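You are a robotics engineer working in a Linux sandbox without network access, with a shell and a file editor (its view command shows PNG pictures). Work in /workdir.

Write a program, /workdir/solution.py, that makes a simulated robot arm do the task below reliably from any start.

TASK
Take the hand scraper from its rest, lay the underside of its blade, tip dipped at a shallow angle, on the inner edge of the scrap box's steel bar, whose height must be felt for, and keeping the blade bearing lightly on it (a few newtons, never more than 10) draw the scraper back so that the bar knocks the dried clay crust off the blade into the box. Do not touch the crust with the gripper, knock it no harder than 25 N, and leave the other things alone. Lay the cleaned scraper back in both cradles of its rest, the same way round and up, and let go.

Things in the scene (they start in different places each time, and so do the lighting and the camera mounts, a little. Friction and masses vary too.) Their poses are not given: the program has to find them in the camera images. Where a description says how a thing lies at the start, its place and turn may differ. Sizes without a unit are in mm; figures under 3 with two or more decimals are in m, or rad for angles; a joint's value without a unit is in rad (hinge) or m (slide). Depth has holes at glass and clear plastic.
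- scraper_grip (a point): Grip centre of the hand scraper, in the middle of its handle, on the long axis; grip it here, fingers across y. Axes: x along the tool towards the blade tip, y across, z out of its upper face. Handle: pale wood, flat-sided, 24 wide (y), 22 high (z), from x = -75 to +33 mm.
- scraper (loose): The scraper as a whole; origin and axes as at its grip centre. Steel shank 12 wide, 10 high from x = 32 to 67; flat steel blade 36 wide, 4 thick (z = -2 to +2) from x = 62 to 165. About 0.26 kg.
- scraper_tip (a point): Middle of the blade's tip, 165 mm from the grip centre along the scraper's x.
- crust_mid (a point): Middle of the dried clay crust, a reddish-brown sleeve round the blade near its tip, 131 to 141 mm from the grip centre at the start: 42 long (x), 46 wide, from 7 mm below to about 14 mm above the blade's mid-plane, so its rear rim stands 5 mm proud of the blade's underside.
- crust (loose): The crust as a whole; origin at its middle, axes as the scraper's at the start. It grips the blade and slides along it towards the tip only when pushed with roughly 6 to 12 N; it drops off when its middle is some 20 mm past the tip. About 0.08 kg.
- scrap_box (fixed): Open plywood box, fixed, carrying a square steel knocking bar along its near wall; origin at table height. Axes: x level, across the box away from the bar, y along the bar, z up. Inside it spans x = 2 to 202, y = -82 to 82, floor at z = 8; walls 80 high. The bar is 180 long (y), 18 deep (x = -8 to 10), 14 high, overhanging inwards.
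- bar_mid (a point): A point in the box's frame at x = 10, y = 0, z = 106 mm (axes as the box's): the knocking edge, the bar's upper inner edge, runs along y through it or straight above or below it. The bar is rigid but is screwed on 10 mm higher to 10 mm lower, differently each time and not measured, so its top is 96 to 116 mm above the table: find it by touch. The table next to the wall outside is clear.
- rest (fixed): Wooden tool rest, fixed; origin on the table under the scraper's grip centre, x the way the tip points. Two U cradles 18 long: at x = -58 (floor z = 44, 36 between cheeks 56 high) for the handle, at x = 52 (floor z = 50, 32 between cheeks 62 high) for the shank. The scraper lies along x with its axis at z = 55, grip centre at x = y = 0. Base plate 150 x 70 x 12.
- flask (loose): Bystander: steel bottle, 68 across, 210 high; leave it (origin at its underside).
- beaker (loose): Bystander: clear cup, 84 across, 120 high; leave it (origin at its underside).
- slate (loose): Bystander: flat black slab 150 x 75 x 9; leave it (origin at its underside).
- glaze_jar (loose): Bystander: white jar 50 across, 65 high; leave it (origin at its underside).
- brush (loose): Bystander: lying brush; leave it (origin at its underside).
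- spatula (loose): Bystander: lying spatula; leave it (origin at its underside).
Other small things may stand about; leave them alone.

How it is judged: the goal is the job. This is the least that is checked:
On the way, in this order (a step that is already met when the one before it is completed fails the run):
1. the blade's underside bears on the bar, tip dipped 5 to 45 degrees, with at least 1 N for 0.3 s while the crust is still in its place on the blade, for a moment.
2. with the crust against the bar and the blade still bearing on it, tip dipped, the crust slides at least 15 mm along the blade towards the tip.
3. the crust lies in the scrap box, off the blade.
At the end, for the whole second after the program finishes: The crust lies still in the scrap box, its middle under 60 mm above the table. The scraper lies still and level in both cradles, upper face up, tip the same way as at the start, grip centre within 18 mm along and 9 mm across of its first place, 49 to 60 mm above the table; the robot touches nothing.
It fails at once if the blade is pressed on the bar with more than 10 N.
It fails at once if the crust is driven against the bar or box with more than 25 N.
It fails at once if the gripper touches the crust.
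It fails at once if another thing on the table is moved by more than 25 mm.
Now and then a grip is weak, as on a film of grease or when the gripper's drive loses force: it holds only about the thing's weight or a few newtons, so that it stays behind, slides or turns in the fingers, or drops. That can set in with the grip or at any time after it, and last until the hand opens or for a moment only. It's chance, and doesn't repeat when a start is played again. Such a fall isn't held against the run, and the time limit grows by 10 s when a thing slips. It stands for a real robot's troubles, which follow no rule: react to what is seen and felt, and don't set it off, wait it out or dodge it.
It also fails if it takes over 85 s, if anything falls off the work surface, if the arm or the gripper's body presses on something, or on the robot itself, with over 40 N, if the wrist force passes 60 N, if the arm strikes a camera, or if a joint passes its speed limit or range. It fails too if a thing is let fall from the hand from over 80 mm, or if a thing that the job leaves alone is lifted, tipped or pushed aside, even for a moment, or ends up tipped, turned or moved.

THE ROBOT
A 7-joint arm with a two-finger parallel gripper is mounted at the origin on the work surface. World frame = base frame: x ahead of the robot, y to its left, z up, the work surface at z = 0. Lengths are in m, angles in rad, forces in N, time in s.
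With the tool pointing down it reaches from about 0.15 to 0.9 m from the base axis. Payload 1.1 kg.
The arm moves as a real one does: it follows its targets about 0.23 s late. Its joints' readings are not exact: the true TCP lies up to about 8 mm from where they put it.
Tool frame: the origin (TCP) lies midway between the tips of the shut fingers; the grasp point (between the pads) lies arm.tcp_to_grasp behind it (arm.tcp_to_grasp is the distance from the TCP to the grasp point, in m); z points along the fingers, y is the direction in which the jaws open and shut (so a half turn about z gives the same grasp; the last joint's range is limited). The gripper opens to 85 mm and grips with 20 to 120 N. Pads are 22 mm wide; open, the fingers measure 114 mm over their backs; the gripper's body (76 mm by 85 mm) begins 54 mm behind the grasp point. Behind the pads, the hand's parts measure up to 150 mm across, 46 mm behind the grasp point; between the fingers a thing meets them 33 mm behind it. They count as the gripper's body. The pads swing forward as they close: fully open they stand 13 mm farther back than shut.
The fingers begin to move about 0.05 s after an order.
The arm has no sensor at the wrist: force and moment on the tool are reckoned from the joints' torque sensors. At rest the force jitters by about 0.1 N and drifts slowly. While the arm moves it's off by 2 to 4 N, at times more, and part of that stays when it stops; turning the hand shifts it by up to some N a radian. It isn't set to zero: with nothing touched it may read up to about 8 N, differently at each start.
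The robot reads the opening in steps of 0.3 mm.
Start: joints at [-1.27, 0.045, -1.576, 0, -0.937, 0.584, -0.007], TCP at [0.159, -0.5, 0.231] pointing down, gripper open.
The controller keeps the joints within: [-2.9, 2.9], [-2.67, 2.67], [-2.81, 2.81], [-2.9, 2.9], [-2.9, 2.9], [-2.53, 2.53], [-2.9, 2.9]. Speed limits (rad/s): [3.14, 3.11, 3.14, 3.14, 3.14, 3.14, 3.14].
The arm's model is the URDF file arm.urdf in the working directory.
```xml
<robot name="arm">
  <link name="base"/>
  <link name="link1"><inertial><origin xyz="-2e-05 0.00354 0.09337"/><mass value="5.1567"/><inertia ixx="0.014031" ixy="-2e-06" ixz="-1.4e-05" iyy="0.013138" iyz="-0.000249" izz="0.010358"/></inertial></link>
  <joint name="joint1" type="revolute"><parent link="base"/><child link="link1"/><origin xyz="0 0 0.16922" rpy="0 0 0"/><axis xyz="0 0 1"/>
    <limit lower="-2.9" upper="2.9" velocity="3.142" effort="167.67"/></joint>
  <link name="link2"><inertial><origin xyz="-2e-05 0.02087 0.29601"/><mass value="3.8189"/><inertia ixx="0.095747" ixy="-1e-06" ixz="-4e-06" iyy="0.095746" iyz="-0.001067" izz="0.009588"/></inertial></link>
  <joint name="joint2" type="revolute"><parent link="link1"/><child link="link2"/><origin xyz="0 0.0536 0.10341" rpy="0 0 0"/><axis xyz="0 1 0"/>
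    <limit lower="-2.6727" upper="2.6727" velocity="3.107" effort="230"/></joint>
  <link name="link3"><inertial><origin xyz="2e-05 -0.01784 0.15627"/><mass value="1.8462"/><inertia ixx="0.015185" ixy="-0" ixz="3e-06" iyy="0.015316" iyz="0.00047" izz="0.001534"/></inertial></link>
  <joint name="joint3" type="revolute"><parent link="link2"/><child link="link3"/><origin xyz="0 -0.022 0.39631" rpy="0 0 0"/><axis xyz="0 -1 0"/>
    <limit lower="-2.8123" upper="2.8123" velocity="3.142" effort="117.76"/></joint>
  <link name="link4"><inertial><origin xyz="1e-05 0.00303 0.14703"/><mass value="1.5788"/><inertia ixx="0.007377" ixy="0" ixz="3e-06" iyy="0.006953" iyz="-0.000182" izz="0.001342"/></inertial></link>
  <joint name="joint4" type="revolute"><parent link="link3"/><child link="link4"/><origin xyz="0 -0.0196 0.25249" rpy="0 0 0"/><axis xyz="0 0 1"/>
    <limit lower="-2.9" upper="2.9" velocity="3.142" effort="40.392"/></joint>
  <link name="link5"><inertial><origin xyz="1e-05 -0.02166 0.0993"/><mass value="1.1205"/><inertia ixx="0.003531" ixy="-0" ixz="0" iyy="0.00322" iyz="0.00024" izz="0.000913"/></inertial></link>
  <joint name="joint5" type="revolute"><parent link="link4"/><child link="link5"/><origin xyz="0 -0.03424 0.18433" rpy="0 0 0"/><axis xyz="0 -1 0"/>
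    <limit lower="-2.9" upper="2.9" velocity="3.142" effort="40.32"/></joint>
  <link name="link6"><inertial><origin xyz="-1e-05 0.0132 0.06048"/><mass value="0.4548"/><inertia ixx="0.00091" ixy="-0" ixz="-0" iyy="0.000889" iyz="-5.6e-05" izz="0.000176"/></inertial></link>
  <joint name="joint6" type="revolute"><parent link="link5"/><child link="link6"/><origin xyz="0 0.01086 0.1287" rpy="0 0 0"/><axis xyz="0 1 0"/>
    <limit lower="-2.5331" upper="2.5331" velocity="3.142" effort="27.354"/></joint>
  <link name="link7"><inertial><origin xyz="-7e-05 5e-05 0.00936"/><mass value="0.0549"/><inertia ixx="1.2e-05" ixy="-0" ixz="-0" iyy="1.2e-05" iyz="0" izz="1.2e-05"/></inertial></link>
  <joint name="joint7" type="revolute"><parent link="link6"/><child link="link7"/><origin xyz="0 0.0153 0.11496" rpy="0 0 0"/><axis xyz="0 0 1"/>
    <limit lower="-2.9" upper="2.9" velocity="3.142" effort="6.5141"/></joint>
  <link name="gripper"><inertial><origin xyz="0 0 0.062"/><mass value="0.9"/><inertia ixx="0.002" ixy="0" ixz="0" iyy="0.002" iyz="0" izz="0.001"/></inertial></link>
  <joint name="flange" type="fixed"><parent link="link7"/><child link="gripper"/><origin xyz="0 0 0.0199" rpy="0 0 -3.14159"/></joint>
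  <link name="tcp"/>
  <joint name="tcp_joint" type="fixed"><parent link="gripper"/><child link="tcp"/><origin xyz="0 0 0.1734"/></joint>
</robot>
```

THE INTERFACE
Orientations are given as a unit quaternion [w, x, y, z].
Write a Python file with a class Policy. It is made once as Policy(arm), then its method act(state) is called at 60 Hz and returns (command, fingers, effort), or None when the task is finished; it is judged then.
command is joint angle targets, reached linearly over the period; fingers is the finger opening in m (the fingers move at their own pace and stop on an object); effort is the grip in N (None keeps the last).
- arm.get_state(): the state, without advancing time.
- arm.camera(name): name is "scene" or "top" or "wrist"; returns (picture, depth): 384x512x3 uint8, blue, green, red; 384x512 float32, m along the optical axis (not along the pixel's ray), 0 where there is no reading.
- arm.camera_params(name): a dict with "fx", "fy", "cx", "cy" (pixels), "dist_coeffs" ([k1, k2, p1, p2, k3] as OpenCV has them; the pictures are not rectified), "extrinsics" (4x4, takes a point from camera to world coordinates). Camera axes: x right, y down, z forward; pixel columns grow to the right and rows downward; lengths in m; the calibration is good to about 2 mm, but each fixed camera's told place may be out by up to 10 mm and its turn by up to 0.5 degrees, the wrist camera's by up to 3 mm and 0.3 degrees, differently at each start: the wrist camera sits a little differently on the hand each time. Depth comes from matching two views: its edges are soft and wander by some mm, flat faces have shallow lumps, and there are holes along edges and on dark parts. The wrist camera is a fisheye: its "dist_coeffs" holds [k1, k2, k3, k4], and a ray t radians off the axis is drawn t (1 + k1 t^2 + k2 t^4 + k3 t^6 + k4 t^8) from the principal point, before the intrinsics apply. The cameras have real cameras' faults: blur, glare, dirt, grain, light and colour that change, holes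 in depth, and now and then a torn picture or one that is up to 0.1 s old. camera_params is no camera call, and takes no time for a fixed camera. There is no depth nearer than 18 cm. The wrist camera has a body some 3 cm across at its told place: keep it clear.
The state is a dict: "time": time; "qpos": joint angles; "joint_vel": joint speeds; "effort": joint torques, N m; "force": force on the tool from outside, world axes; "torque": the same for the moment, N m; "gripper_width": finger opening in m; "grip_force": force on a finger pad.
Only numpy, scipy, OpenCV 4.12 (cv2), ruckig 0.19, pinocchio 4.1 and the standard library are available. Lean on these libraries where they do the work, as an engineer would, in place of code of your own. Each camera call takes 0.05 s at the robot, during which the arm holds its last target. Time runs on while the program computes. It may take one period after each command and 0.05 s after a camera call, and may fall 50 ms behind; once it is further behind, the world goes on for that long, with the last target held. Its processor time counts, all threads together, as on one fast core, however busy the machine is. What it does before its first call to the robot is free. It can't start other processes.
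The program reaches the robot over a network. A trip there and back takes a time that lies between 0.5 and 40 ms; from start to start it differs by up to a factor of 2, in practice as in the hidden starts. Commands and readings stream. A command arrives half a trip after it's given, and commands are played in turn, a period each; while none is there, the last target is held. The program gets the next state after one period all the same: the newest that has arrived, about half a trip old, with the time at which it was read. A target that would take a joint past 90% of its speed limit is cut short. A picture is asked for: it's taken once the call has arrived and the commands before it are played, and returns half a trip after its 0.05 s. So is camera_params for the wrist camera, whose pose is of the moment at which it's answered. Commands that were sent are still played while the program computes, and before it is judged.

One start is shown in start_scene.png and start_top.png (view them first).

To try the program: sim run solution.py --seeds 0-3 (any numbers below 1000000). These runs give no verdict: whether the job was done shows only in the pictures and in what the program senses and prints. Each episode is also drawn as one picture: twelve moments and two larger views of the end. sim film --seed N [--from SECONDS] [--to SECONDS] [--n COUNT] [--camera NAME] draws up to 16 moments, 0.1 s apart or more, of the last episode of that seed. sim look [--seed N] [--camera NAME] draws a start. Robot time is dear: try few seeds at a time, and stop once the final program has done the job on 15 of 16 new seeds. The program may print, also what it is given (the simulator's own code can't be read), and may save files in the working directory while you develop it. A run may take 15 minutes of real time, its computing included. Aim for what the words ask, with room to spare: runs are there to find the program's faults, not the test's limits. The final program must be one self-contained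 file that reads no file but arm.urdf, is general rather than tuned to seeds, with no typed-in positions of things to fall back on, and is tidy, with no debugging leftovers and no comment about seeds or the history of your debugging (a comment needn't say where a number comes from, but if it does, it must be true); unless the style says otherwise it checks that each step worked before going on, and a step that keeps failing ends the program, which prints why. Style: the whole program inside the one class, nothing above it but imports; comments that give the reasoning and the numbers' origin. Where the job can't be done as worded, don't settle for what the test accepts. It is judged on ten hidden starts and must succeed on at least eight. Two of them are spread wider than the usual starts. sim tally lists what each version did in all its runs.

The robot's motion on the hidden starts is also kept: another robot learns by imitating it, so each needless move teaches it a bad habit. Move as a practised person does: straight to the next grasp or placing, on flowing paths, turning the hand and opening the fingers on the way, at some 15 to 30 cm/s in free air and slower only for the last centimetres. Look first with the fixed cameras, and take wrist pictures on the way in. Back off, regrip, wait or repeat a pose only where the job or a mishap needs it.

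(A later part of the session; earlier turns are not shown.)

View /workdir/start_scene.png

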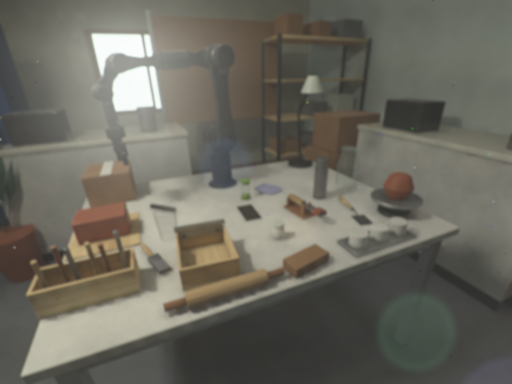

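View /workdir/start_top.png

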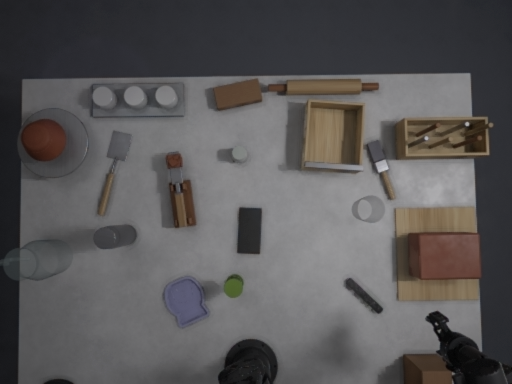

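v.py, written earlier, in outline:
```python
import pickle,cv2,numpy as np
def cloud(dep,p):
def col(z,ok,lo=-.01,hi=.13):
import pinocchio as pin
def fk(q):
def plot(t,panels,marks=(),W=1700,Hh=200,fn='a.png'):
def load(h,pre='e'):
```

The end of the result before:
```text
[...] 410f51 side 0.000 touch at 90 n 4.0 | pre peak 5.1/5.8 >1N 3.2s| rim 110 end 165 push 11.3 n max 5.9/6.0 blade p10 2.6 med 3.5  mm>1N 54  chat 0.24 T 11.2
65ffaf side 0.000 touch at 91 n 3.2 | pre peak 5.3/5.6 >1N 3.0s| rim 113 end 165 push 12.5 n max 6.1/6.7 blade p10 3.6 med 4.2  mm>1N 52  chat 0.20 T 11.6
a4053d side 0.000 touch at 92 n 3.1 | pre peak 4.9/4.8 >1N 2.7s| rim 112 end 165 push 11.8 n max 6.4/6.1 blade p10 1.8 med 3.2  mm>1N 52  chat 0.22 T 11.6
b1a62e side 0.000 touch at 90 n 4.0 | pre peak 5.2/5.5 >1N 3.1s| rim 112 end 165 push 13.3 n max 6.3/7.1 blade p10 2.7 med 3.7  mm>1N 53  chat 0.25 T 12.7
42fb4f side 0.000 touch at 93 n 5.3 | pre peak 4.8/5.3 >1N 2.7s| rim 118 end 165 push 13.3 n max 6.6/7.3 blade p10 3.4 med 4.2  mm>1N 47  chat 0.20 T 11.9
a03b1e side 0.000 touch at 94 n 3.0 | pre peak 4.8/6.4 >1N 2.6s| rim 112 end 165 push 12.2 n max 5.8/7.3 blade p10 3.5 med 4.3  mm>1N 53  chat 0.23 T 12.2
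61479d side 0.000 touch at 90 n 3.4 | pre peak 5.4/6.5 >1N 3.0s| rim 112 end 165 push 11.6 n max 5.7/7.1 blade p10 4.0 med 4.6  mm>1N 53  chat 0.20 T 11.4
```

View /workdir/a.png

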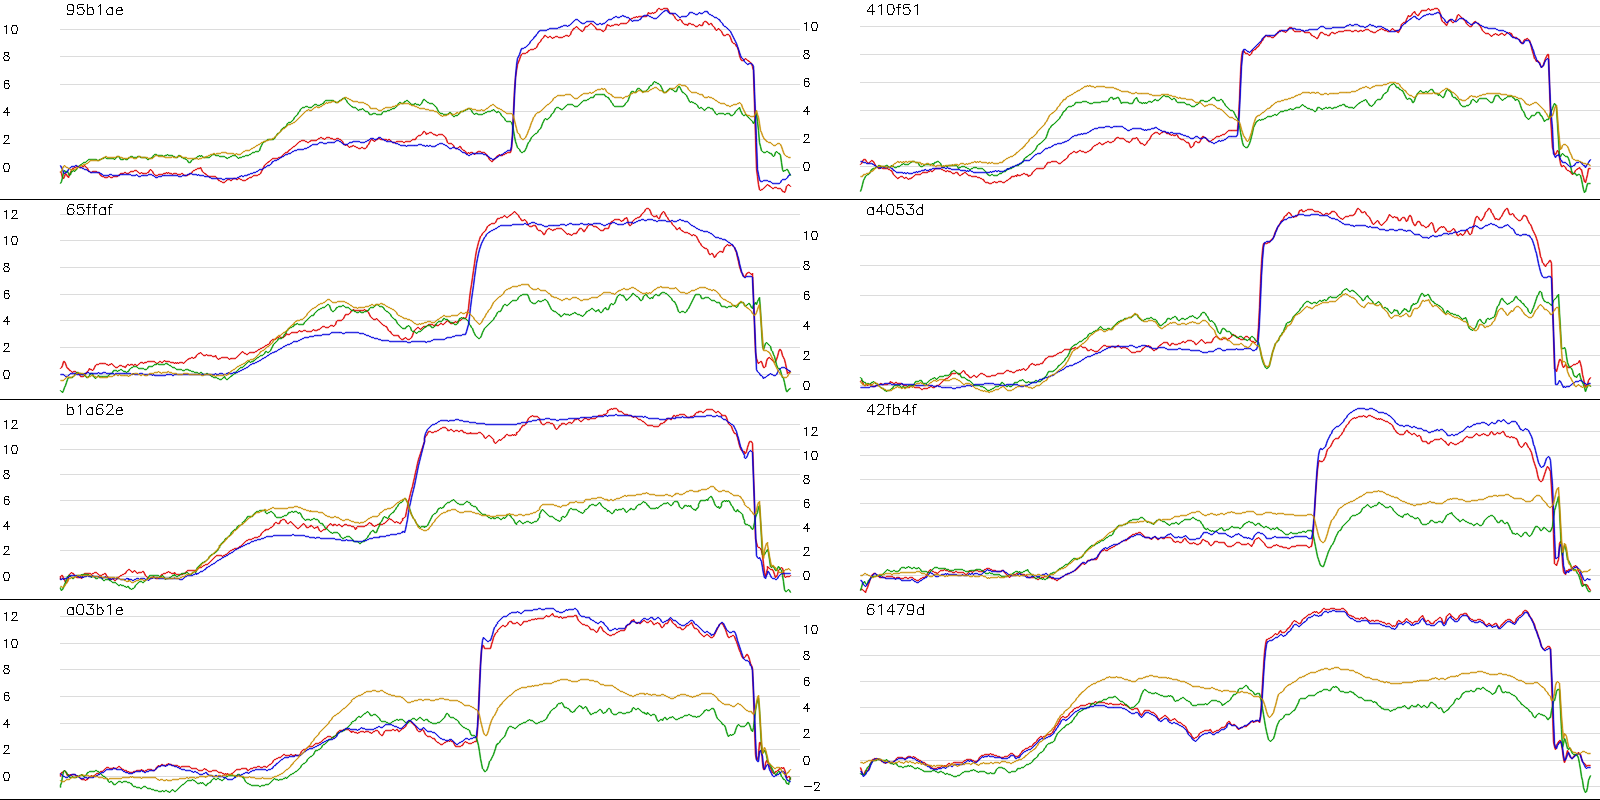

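```bash
cd /workdir; python3 - <<'E'
from v import *
ims=[]
for h,a,b in(('b1a62e',5.5,8.5),('b1a62e',13.5,18.5),('d067ce',4.5,9.5)):
    e,A=load(h,'r');t=A['time'];k=(t>a)&(t<b)
    plot(t[k],[('F',A['force'][k]),('M',A['torque'][k]),('z',A['p'][k,2]),('w',np.clip(A['gripper_width'][k],.02,.026)),('gf',A['grip_force'][k])],A['marks'],W=600,fn='t.png');ims.append(cv2.imread('t.png'))
cv2.imwrite('a.png',np.hstack(ims))
E
sim film --seed 22 --from 14.2 --to 16.4 --n 12 --camera wrist
```

View /workdir/a.png

```text
picture: /workdir/pics/part_1_22.png
```

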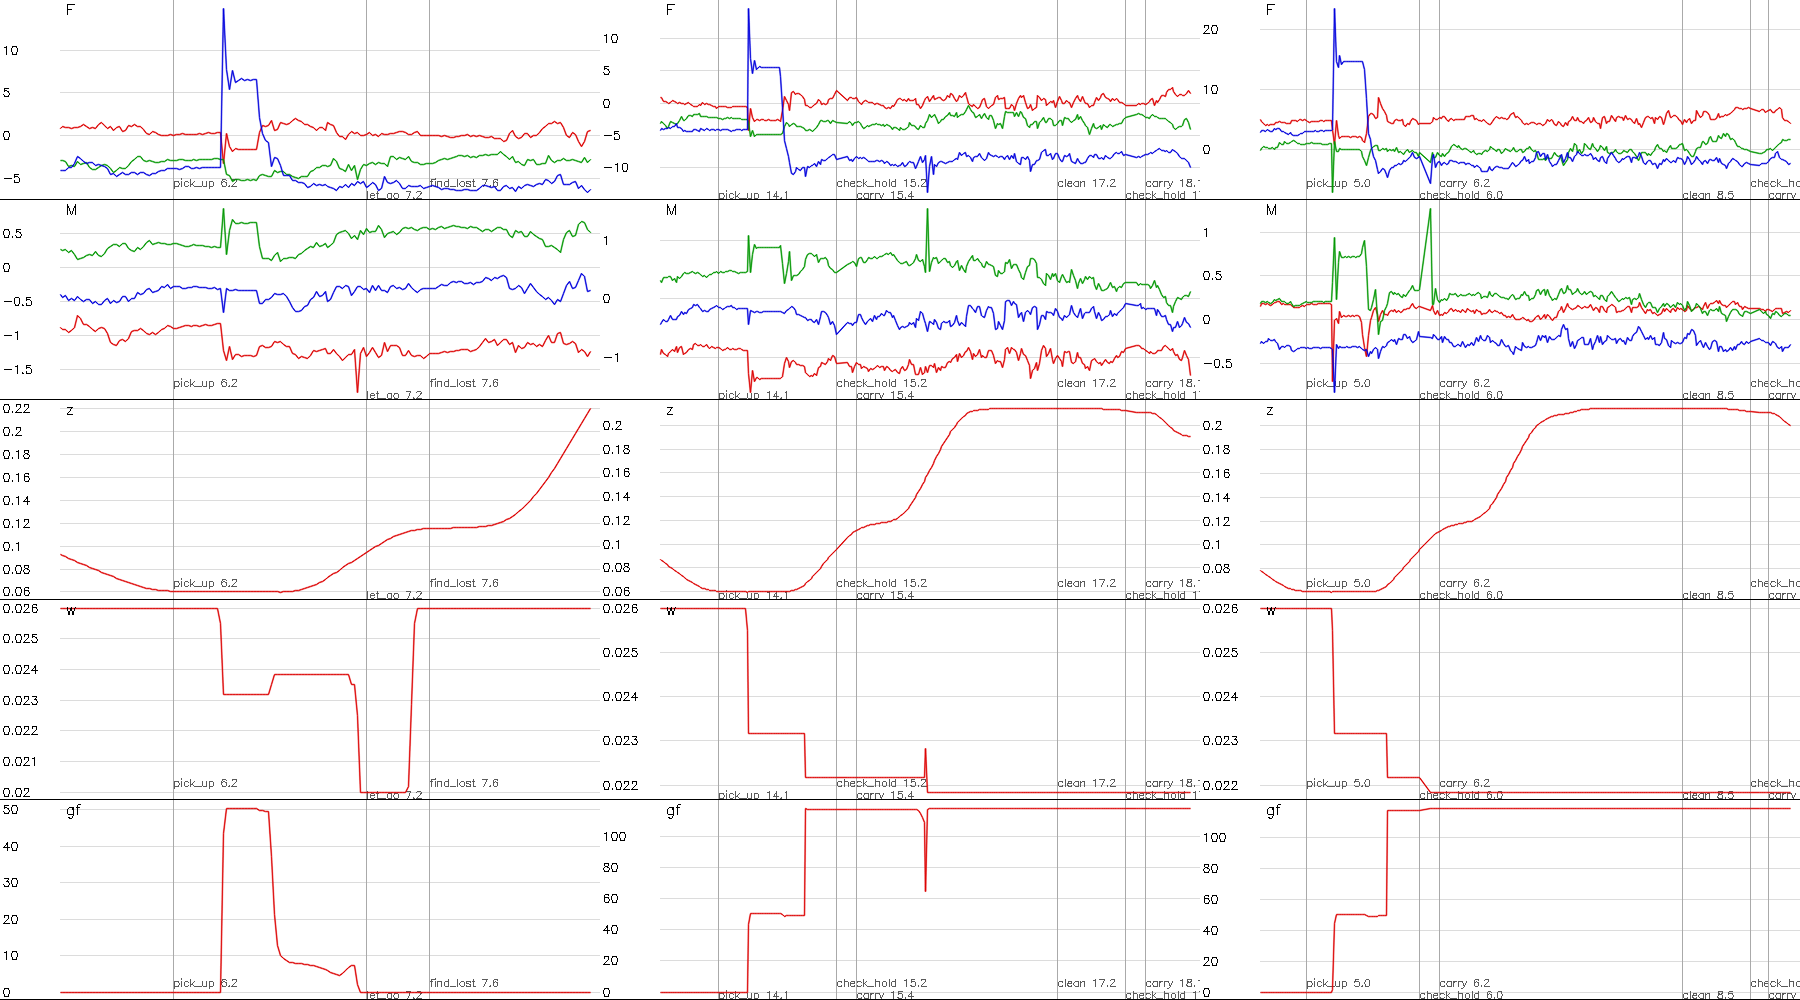

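```bash
cd /workdir; python3 -m py_compile solution.py && md5sum solution.py && wc -l solution.py; grep -n -i -E "seed [0-9]|pickle|debug|open\(" solution.py; sim run solution.py --seeds 100-107
```

```text
78486a1af649679b0e6e16ef41806571  solution.py
788 solution.py
seed 100: ran (27.86 s)
  peaks (forces smoothed over 0.04 s; joint_speed as a share of its limit): {'wrist_N': 11.89, 'joint_speed': 0.27}
  printed:
    Done: the crust is knocked off and the scraper is back.
seed 101: ran (27.73 s)
  peaks (forces smoothed over 0.04 s; joint_speed as a share of its limit): {'wrist_N': 11.75, 'joint_speed': 0.28}
  printed:
    Done: the crust is knocked off and the scraper is back.
seed 102: ran (28.69 s)
  peaks (forces smoothed over 0.04 s; joint_speed as a share of its limit): {'wrist_N': 10.11, 'joint_speed': 0.2}
  printed:
    Done: the crust is knocked off and the scraper is back.
seed 103: ran (27.47 s)
  peaks (forces smoothed over 0.04 s; joint_speed as a share of its limit): {'wrist_N': 10.79, 'joint_speed': 0.24}
  printed:
    Done: the crust is knocked off and the scraper is back.
seed 104: ran (29.29 s)
  peaks (forces smoothed over 0.04 s; joint_speed as a share of its limit): {'wrist_N': 12.72, 'joint_speed': 0.23}
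  printed:
    Done: the crust is knocked off and the scraper is back.
seed 105: ran (28.72 s)
  peaks (forces smoothed over 0.04 s; joint_speed as a share of its limit): {'wrist_N': 12.08, 'joint_speed': 0.23}
  printed:
    Done: the crust is knocked off and the scraper is back.
seed 106: ran (29.72 s, 0.05 s of it while the program computed)
  peaks (forces smoothed over 0.04 s; joint_speed as a share of its limit): {'wrist_N': 10.64, 'joint_speed': 0.25}
  printed:
    Done: the crust is knocked off and the scraper is back.
seed 107: ran (30.21 s)
  peaks (forces smoothed over 0.04 s; joint_speed as a share of its limit): {'wrist_N': 11.52, 'joint_speed': 0.23}
  printed:
    Done: the crust is knocked off and the scraper is back.
seed 100 drawn, picture: /workdir/pics/film_66_100.png
seed 101 drawn, picture: /workdir/pics/film_66_101.png
seed 102 drawn, picture: /workdir/pics/film_66_102.png
seed 103 drawn, picture: /workdir/pics/film_66_103.png
seed 104 drawn, picture: /workdir/pics/film_66_104.png
seed 105 drawn, picture: /workdir/pics/film_66_105.png
seed 106 drawn, picture: /workdir/pics/film_66_106.png
seed 107 drawn, picture: /workdir/pics/film_66_107.png
8 run
```

```bash
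cd /workdir; sim run solution.py --seeds 108-115; python3 - <<'E'
import cv2,glob,numpy as np
for n,rng in(('a',range(100,108)),('b',range(108,116))):
    ims=[]
    for s in rng:
        im=cv2.imread(glob.glob(f'pics/film_*_{s}.png')[0])[675:]
        im=np.hstack([im[:320,150:480],im[60:380,600:1200]]);cv2.putText(im,str(s),(5,25),0,.8,(0,0,255),2);ims.append(im)
    cv2.imwrite(n+'.png',np.vstack([np.hstack(ims[i:i+2]) for i in range(0,8,2)]))
E
sim tally | tail -25
```

View /workdir/a.png

View /workdir/b.png

```text
seed 108: ran (27.81 s)
  peaks (forces smoothed over 0.04 s; joint_speed as a share of its limit): {'wrist_N': 10.85, 'joint_speed': 0.25}
  printed:
    Done: the crust is knocked off and the scraper is back.
seed 109: ran (29.58 s)
  peaks (forces smoothed over 0.04 s; joint_speed as a share of its limit): {'wrist_N': 11.99, 'joint_speed': 0.28}
  printed:
    Done: the crust is knocked off and the scraper is back.
seed 110: ran (30.46 s, 0.05 s of it while the program computed)
  peaks (forces smoothed over 0.04 s; joint_speed as a share of its limit): {'wrist_N': 11.29, 'joint_speed': 0.25}
  printed:
    Done: the crust is knocked off and the scraper is back.
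seed 111: ran (27.71 s, 0.06 s of it while the program computed)
  peaks (forces smoothed over 0.04 s; joint_speed as a share of its limit): {'wrist_N': 13.14, 'joint_speed': 0.21}
  printed:
    Done: the crust is knocked off and the scraper is back.
seed 112: ran (27.74 s)
  peaks (forces smoothed over 0.04 s; joint_speed as a share of its limit): {'wrist_N': 12.78, 'joint_speed': 0.2}
  printed:
    Done: the crust is knocked off and the scraper is back.
seed 113: ran (26.96 s)
  peaks (forces smoothed over 0.04 s; joint_speed as a share of its limit): {'wrist_N': 11.71, 'joint_speed': 0.21}
  printed:
    Done: the crust is knocked off and the scraper is back.
seed 114: ran (30.08 s)
  peaks (forces smoothed over 0.04 s; joint_speed as a share of its limit): {'wrist_N': 13.32, 'joint_speed': 0.24}
  printed:
    Done: the crust is knocked off and the scraper is back.
seed 115: ran (27.96 s)
  peaks (forces smoothed over 0.04 s; joint_speed as a share of its limit): {'wrist_N': 11.0, 'joint_speed': 0.25}
  printed:
    Done: the crust is knocked off and the scraper is back.
seed 108 drawn, picture: /workdir/pics/film_74_108.png
seed 109 drawn, picture: /workdir/pics/film_74_109.png
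seed 110 drawn, picture: /workdir/pics/film_74_110.png
seed 111 drawn, picture: /workdir/pics/film_74_111.png
seed 112 drawn, picture: /workdir/pics/film_74_112.png
seed 113 drawn, picture: /workdir/pics/film_74_113.png
seed 114 drawn, picture: /workdir/pics/film_74_114.png
seed 115 drawn, picture: /workdir/pics/film_74_115.png
8 run
versions 1-1: 12 runs
version 2, exp.py: 3 runs, on seeds 0-2; peak wrist force 20 N, highest fall 61 mm, largest shift of a thing to be left alone 5 mm
version 3, dev.py: 3 runs, on seeds 0-2; peak wrist force 28 N, highest fall 36 mm, largest shift of a thing to be left alone 0 mm
version 4, dev.py: 4 runs, on seeds 0-3; peak wrist force 14 N, highest fall 72 mm, largest shift of a thing to be left alone 0 mm
version 5, dev.py: 8 runs, on seeds 4-11; peak wrist force 13 N, highest fall 72 mm, largest shift of a thing to be left alone 0 mm
version 6, dev.py: 4 runs, on seeds 0-3; peak wrist force 18 N, highest fall 151 mm, largest shift of a thing to be left alone 20 mm
version 7, dev.py: 4 runs, on seeds 4-7; peak wrist force 22 N, highest fall 62 mm, largest shift of a thing to be left alone 0 mm
version 8, dev.py: 4 runs, on seeds 8-11; peak wrist force 45 N, highest fall 90 mm, largest shift of a thing to be left alone 0 mm
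version 9, dev.py: 3 runs, on seeds 8-9,11; peak wrist force 0 N, highest fall 0 mm, largest shift of a thing to be left alone 0 mm
version 10, dev.py: 3 runs, on seeds 8-9,11; peak wrist force 31 N, highest fall 62 mm, largest shift of a thing to be left alone 0 mm
version 11, dev.py: 2 runs, on seeds 8-9; peak wrist force 12 N, highest fall 50 mm, largest shift of a thing to be left alone 0 mm
version 12, dev.py: 8 runs, on seeds 20-27; peak wrist force 14 N, highest fall 72 mm, largest shift of a thing to be left alone 0 mm
version 13, solution.py as it stands: 16 runs, on seeds 100-115; peak wrist force 13 N, highest fall 67 mm, largest shift of a thing to be left alone 0 mm
```

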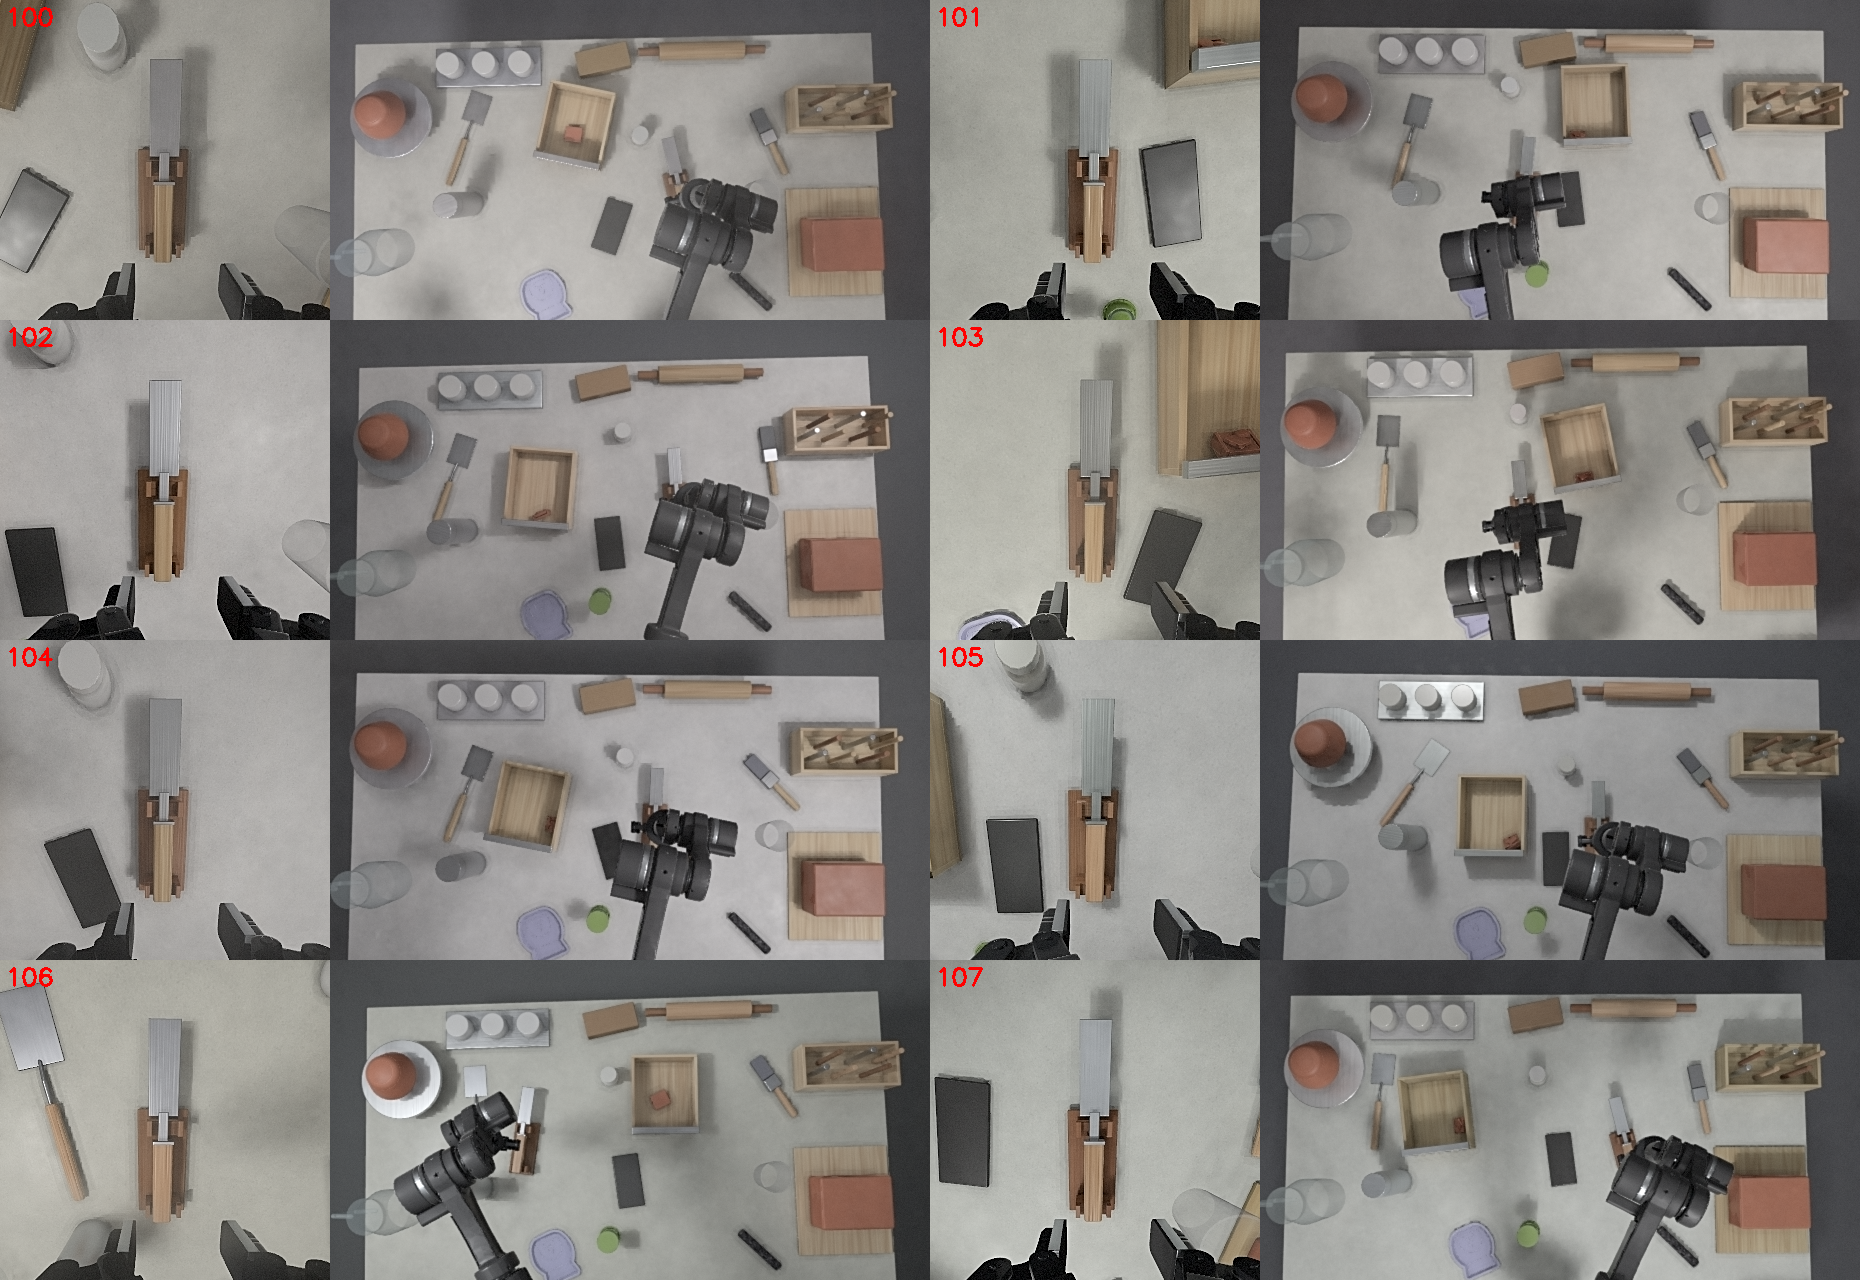

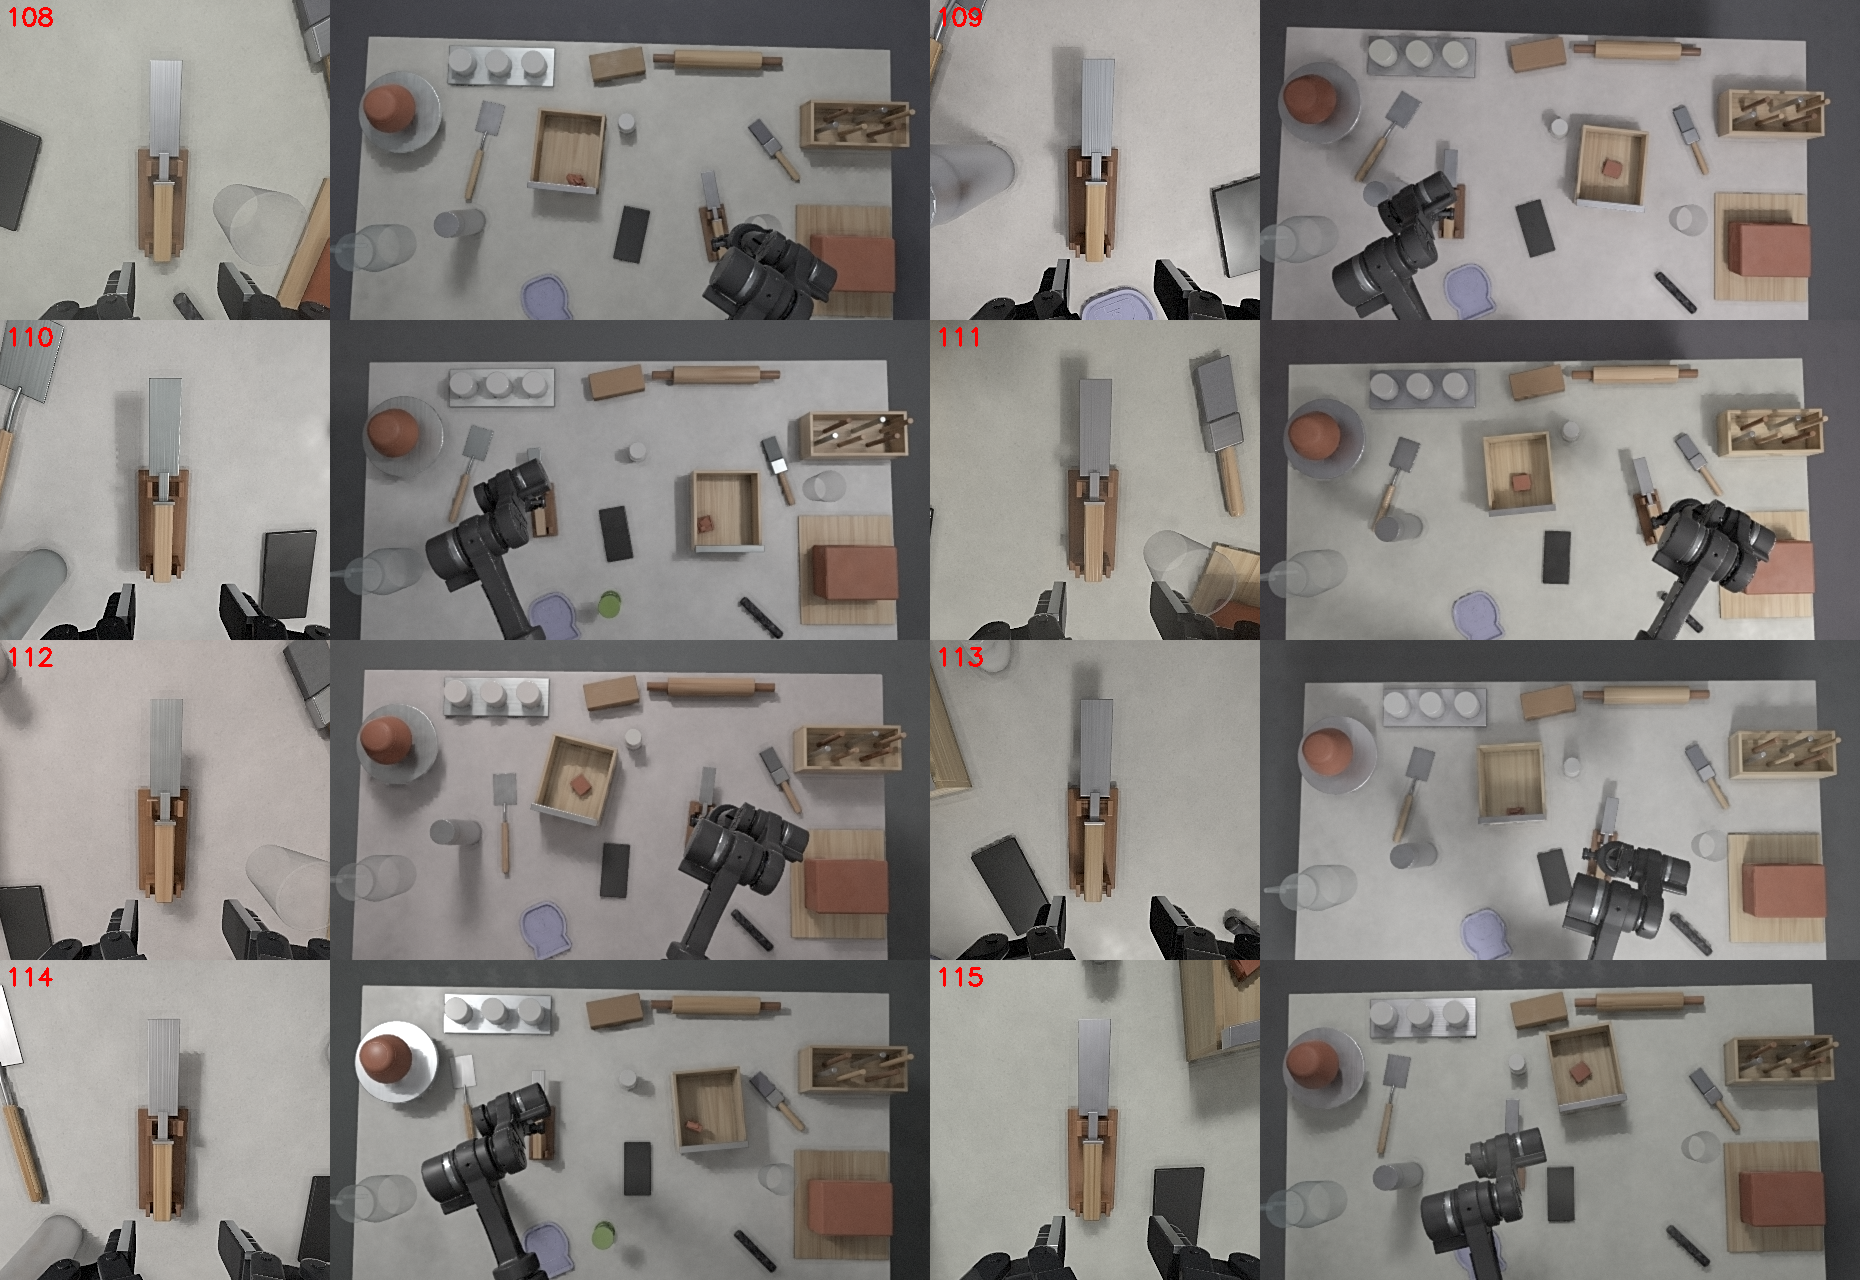

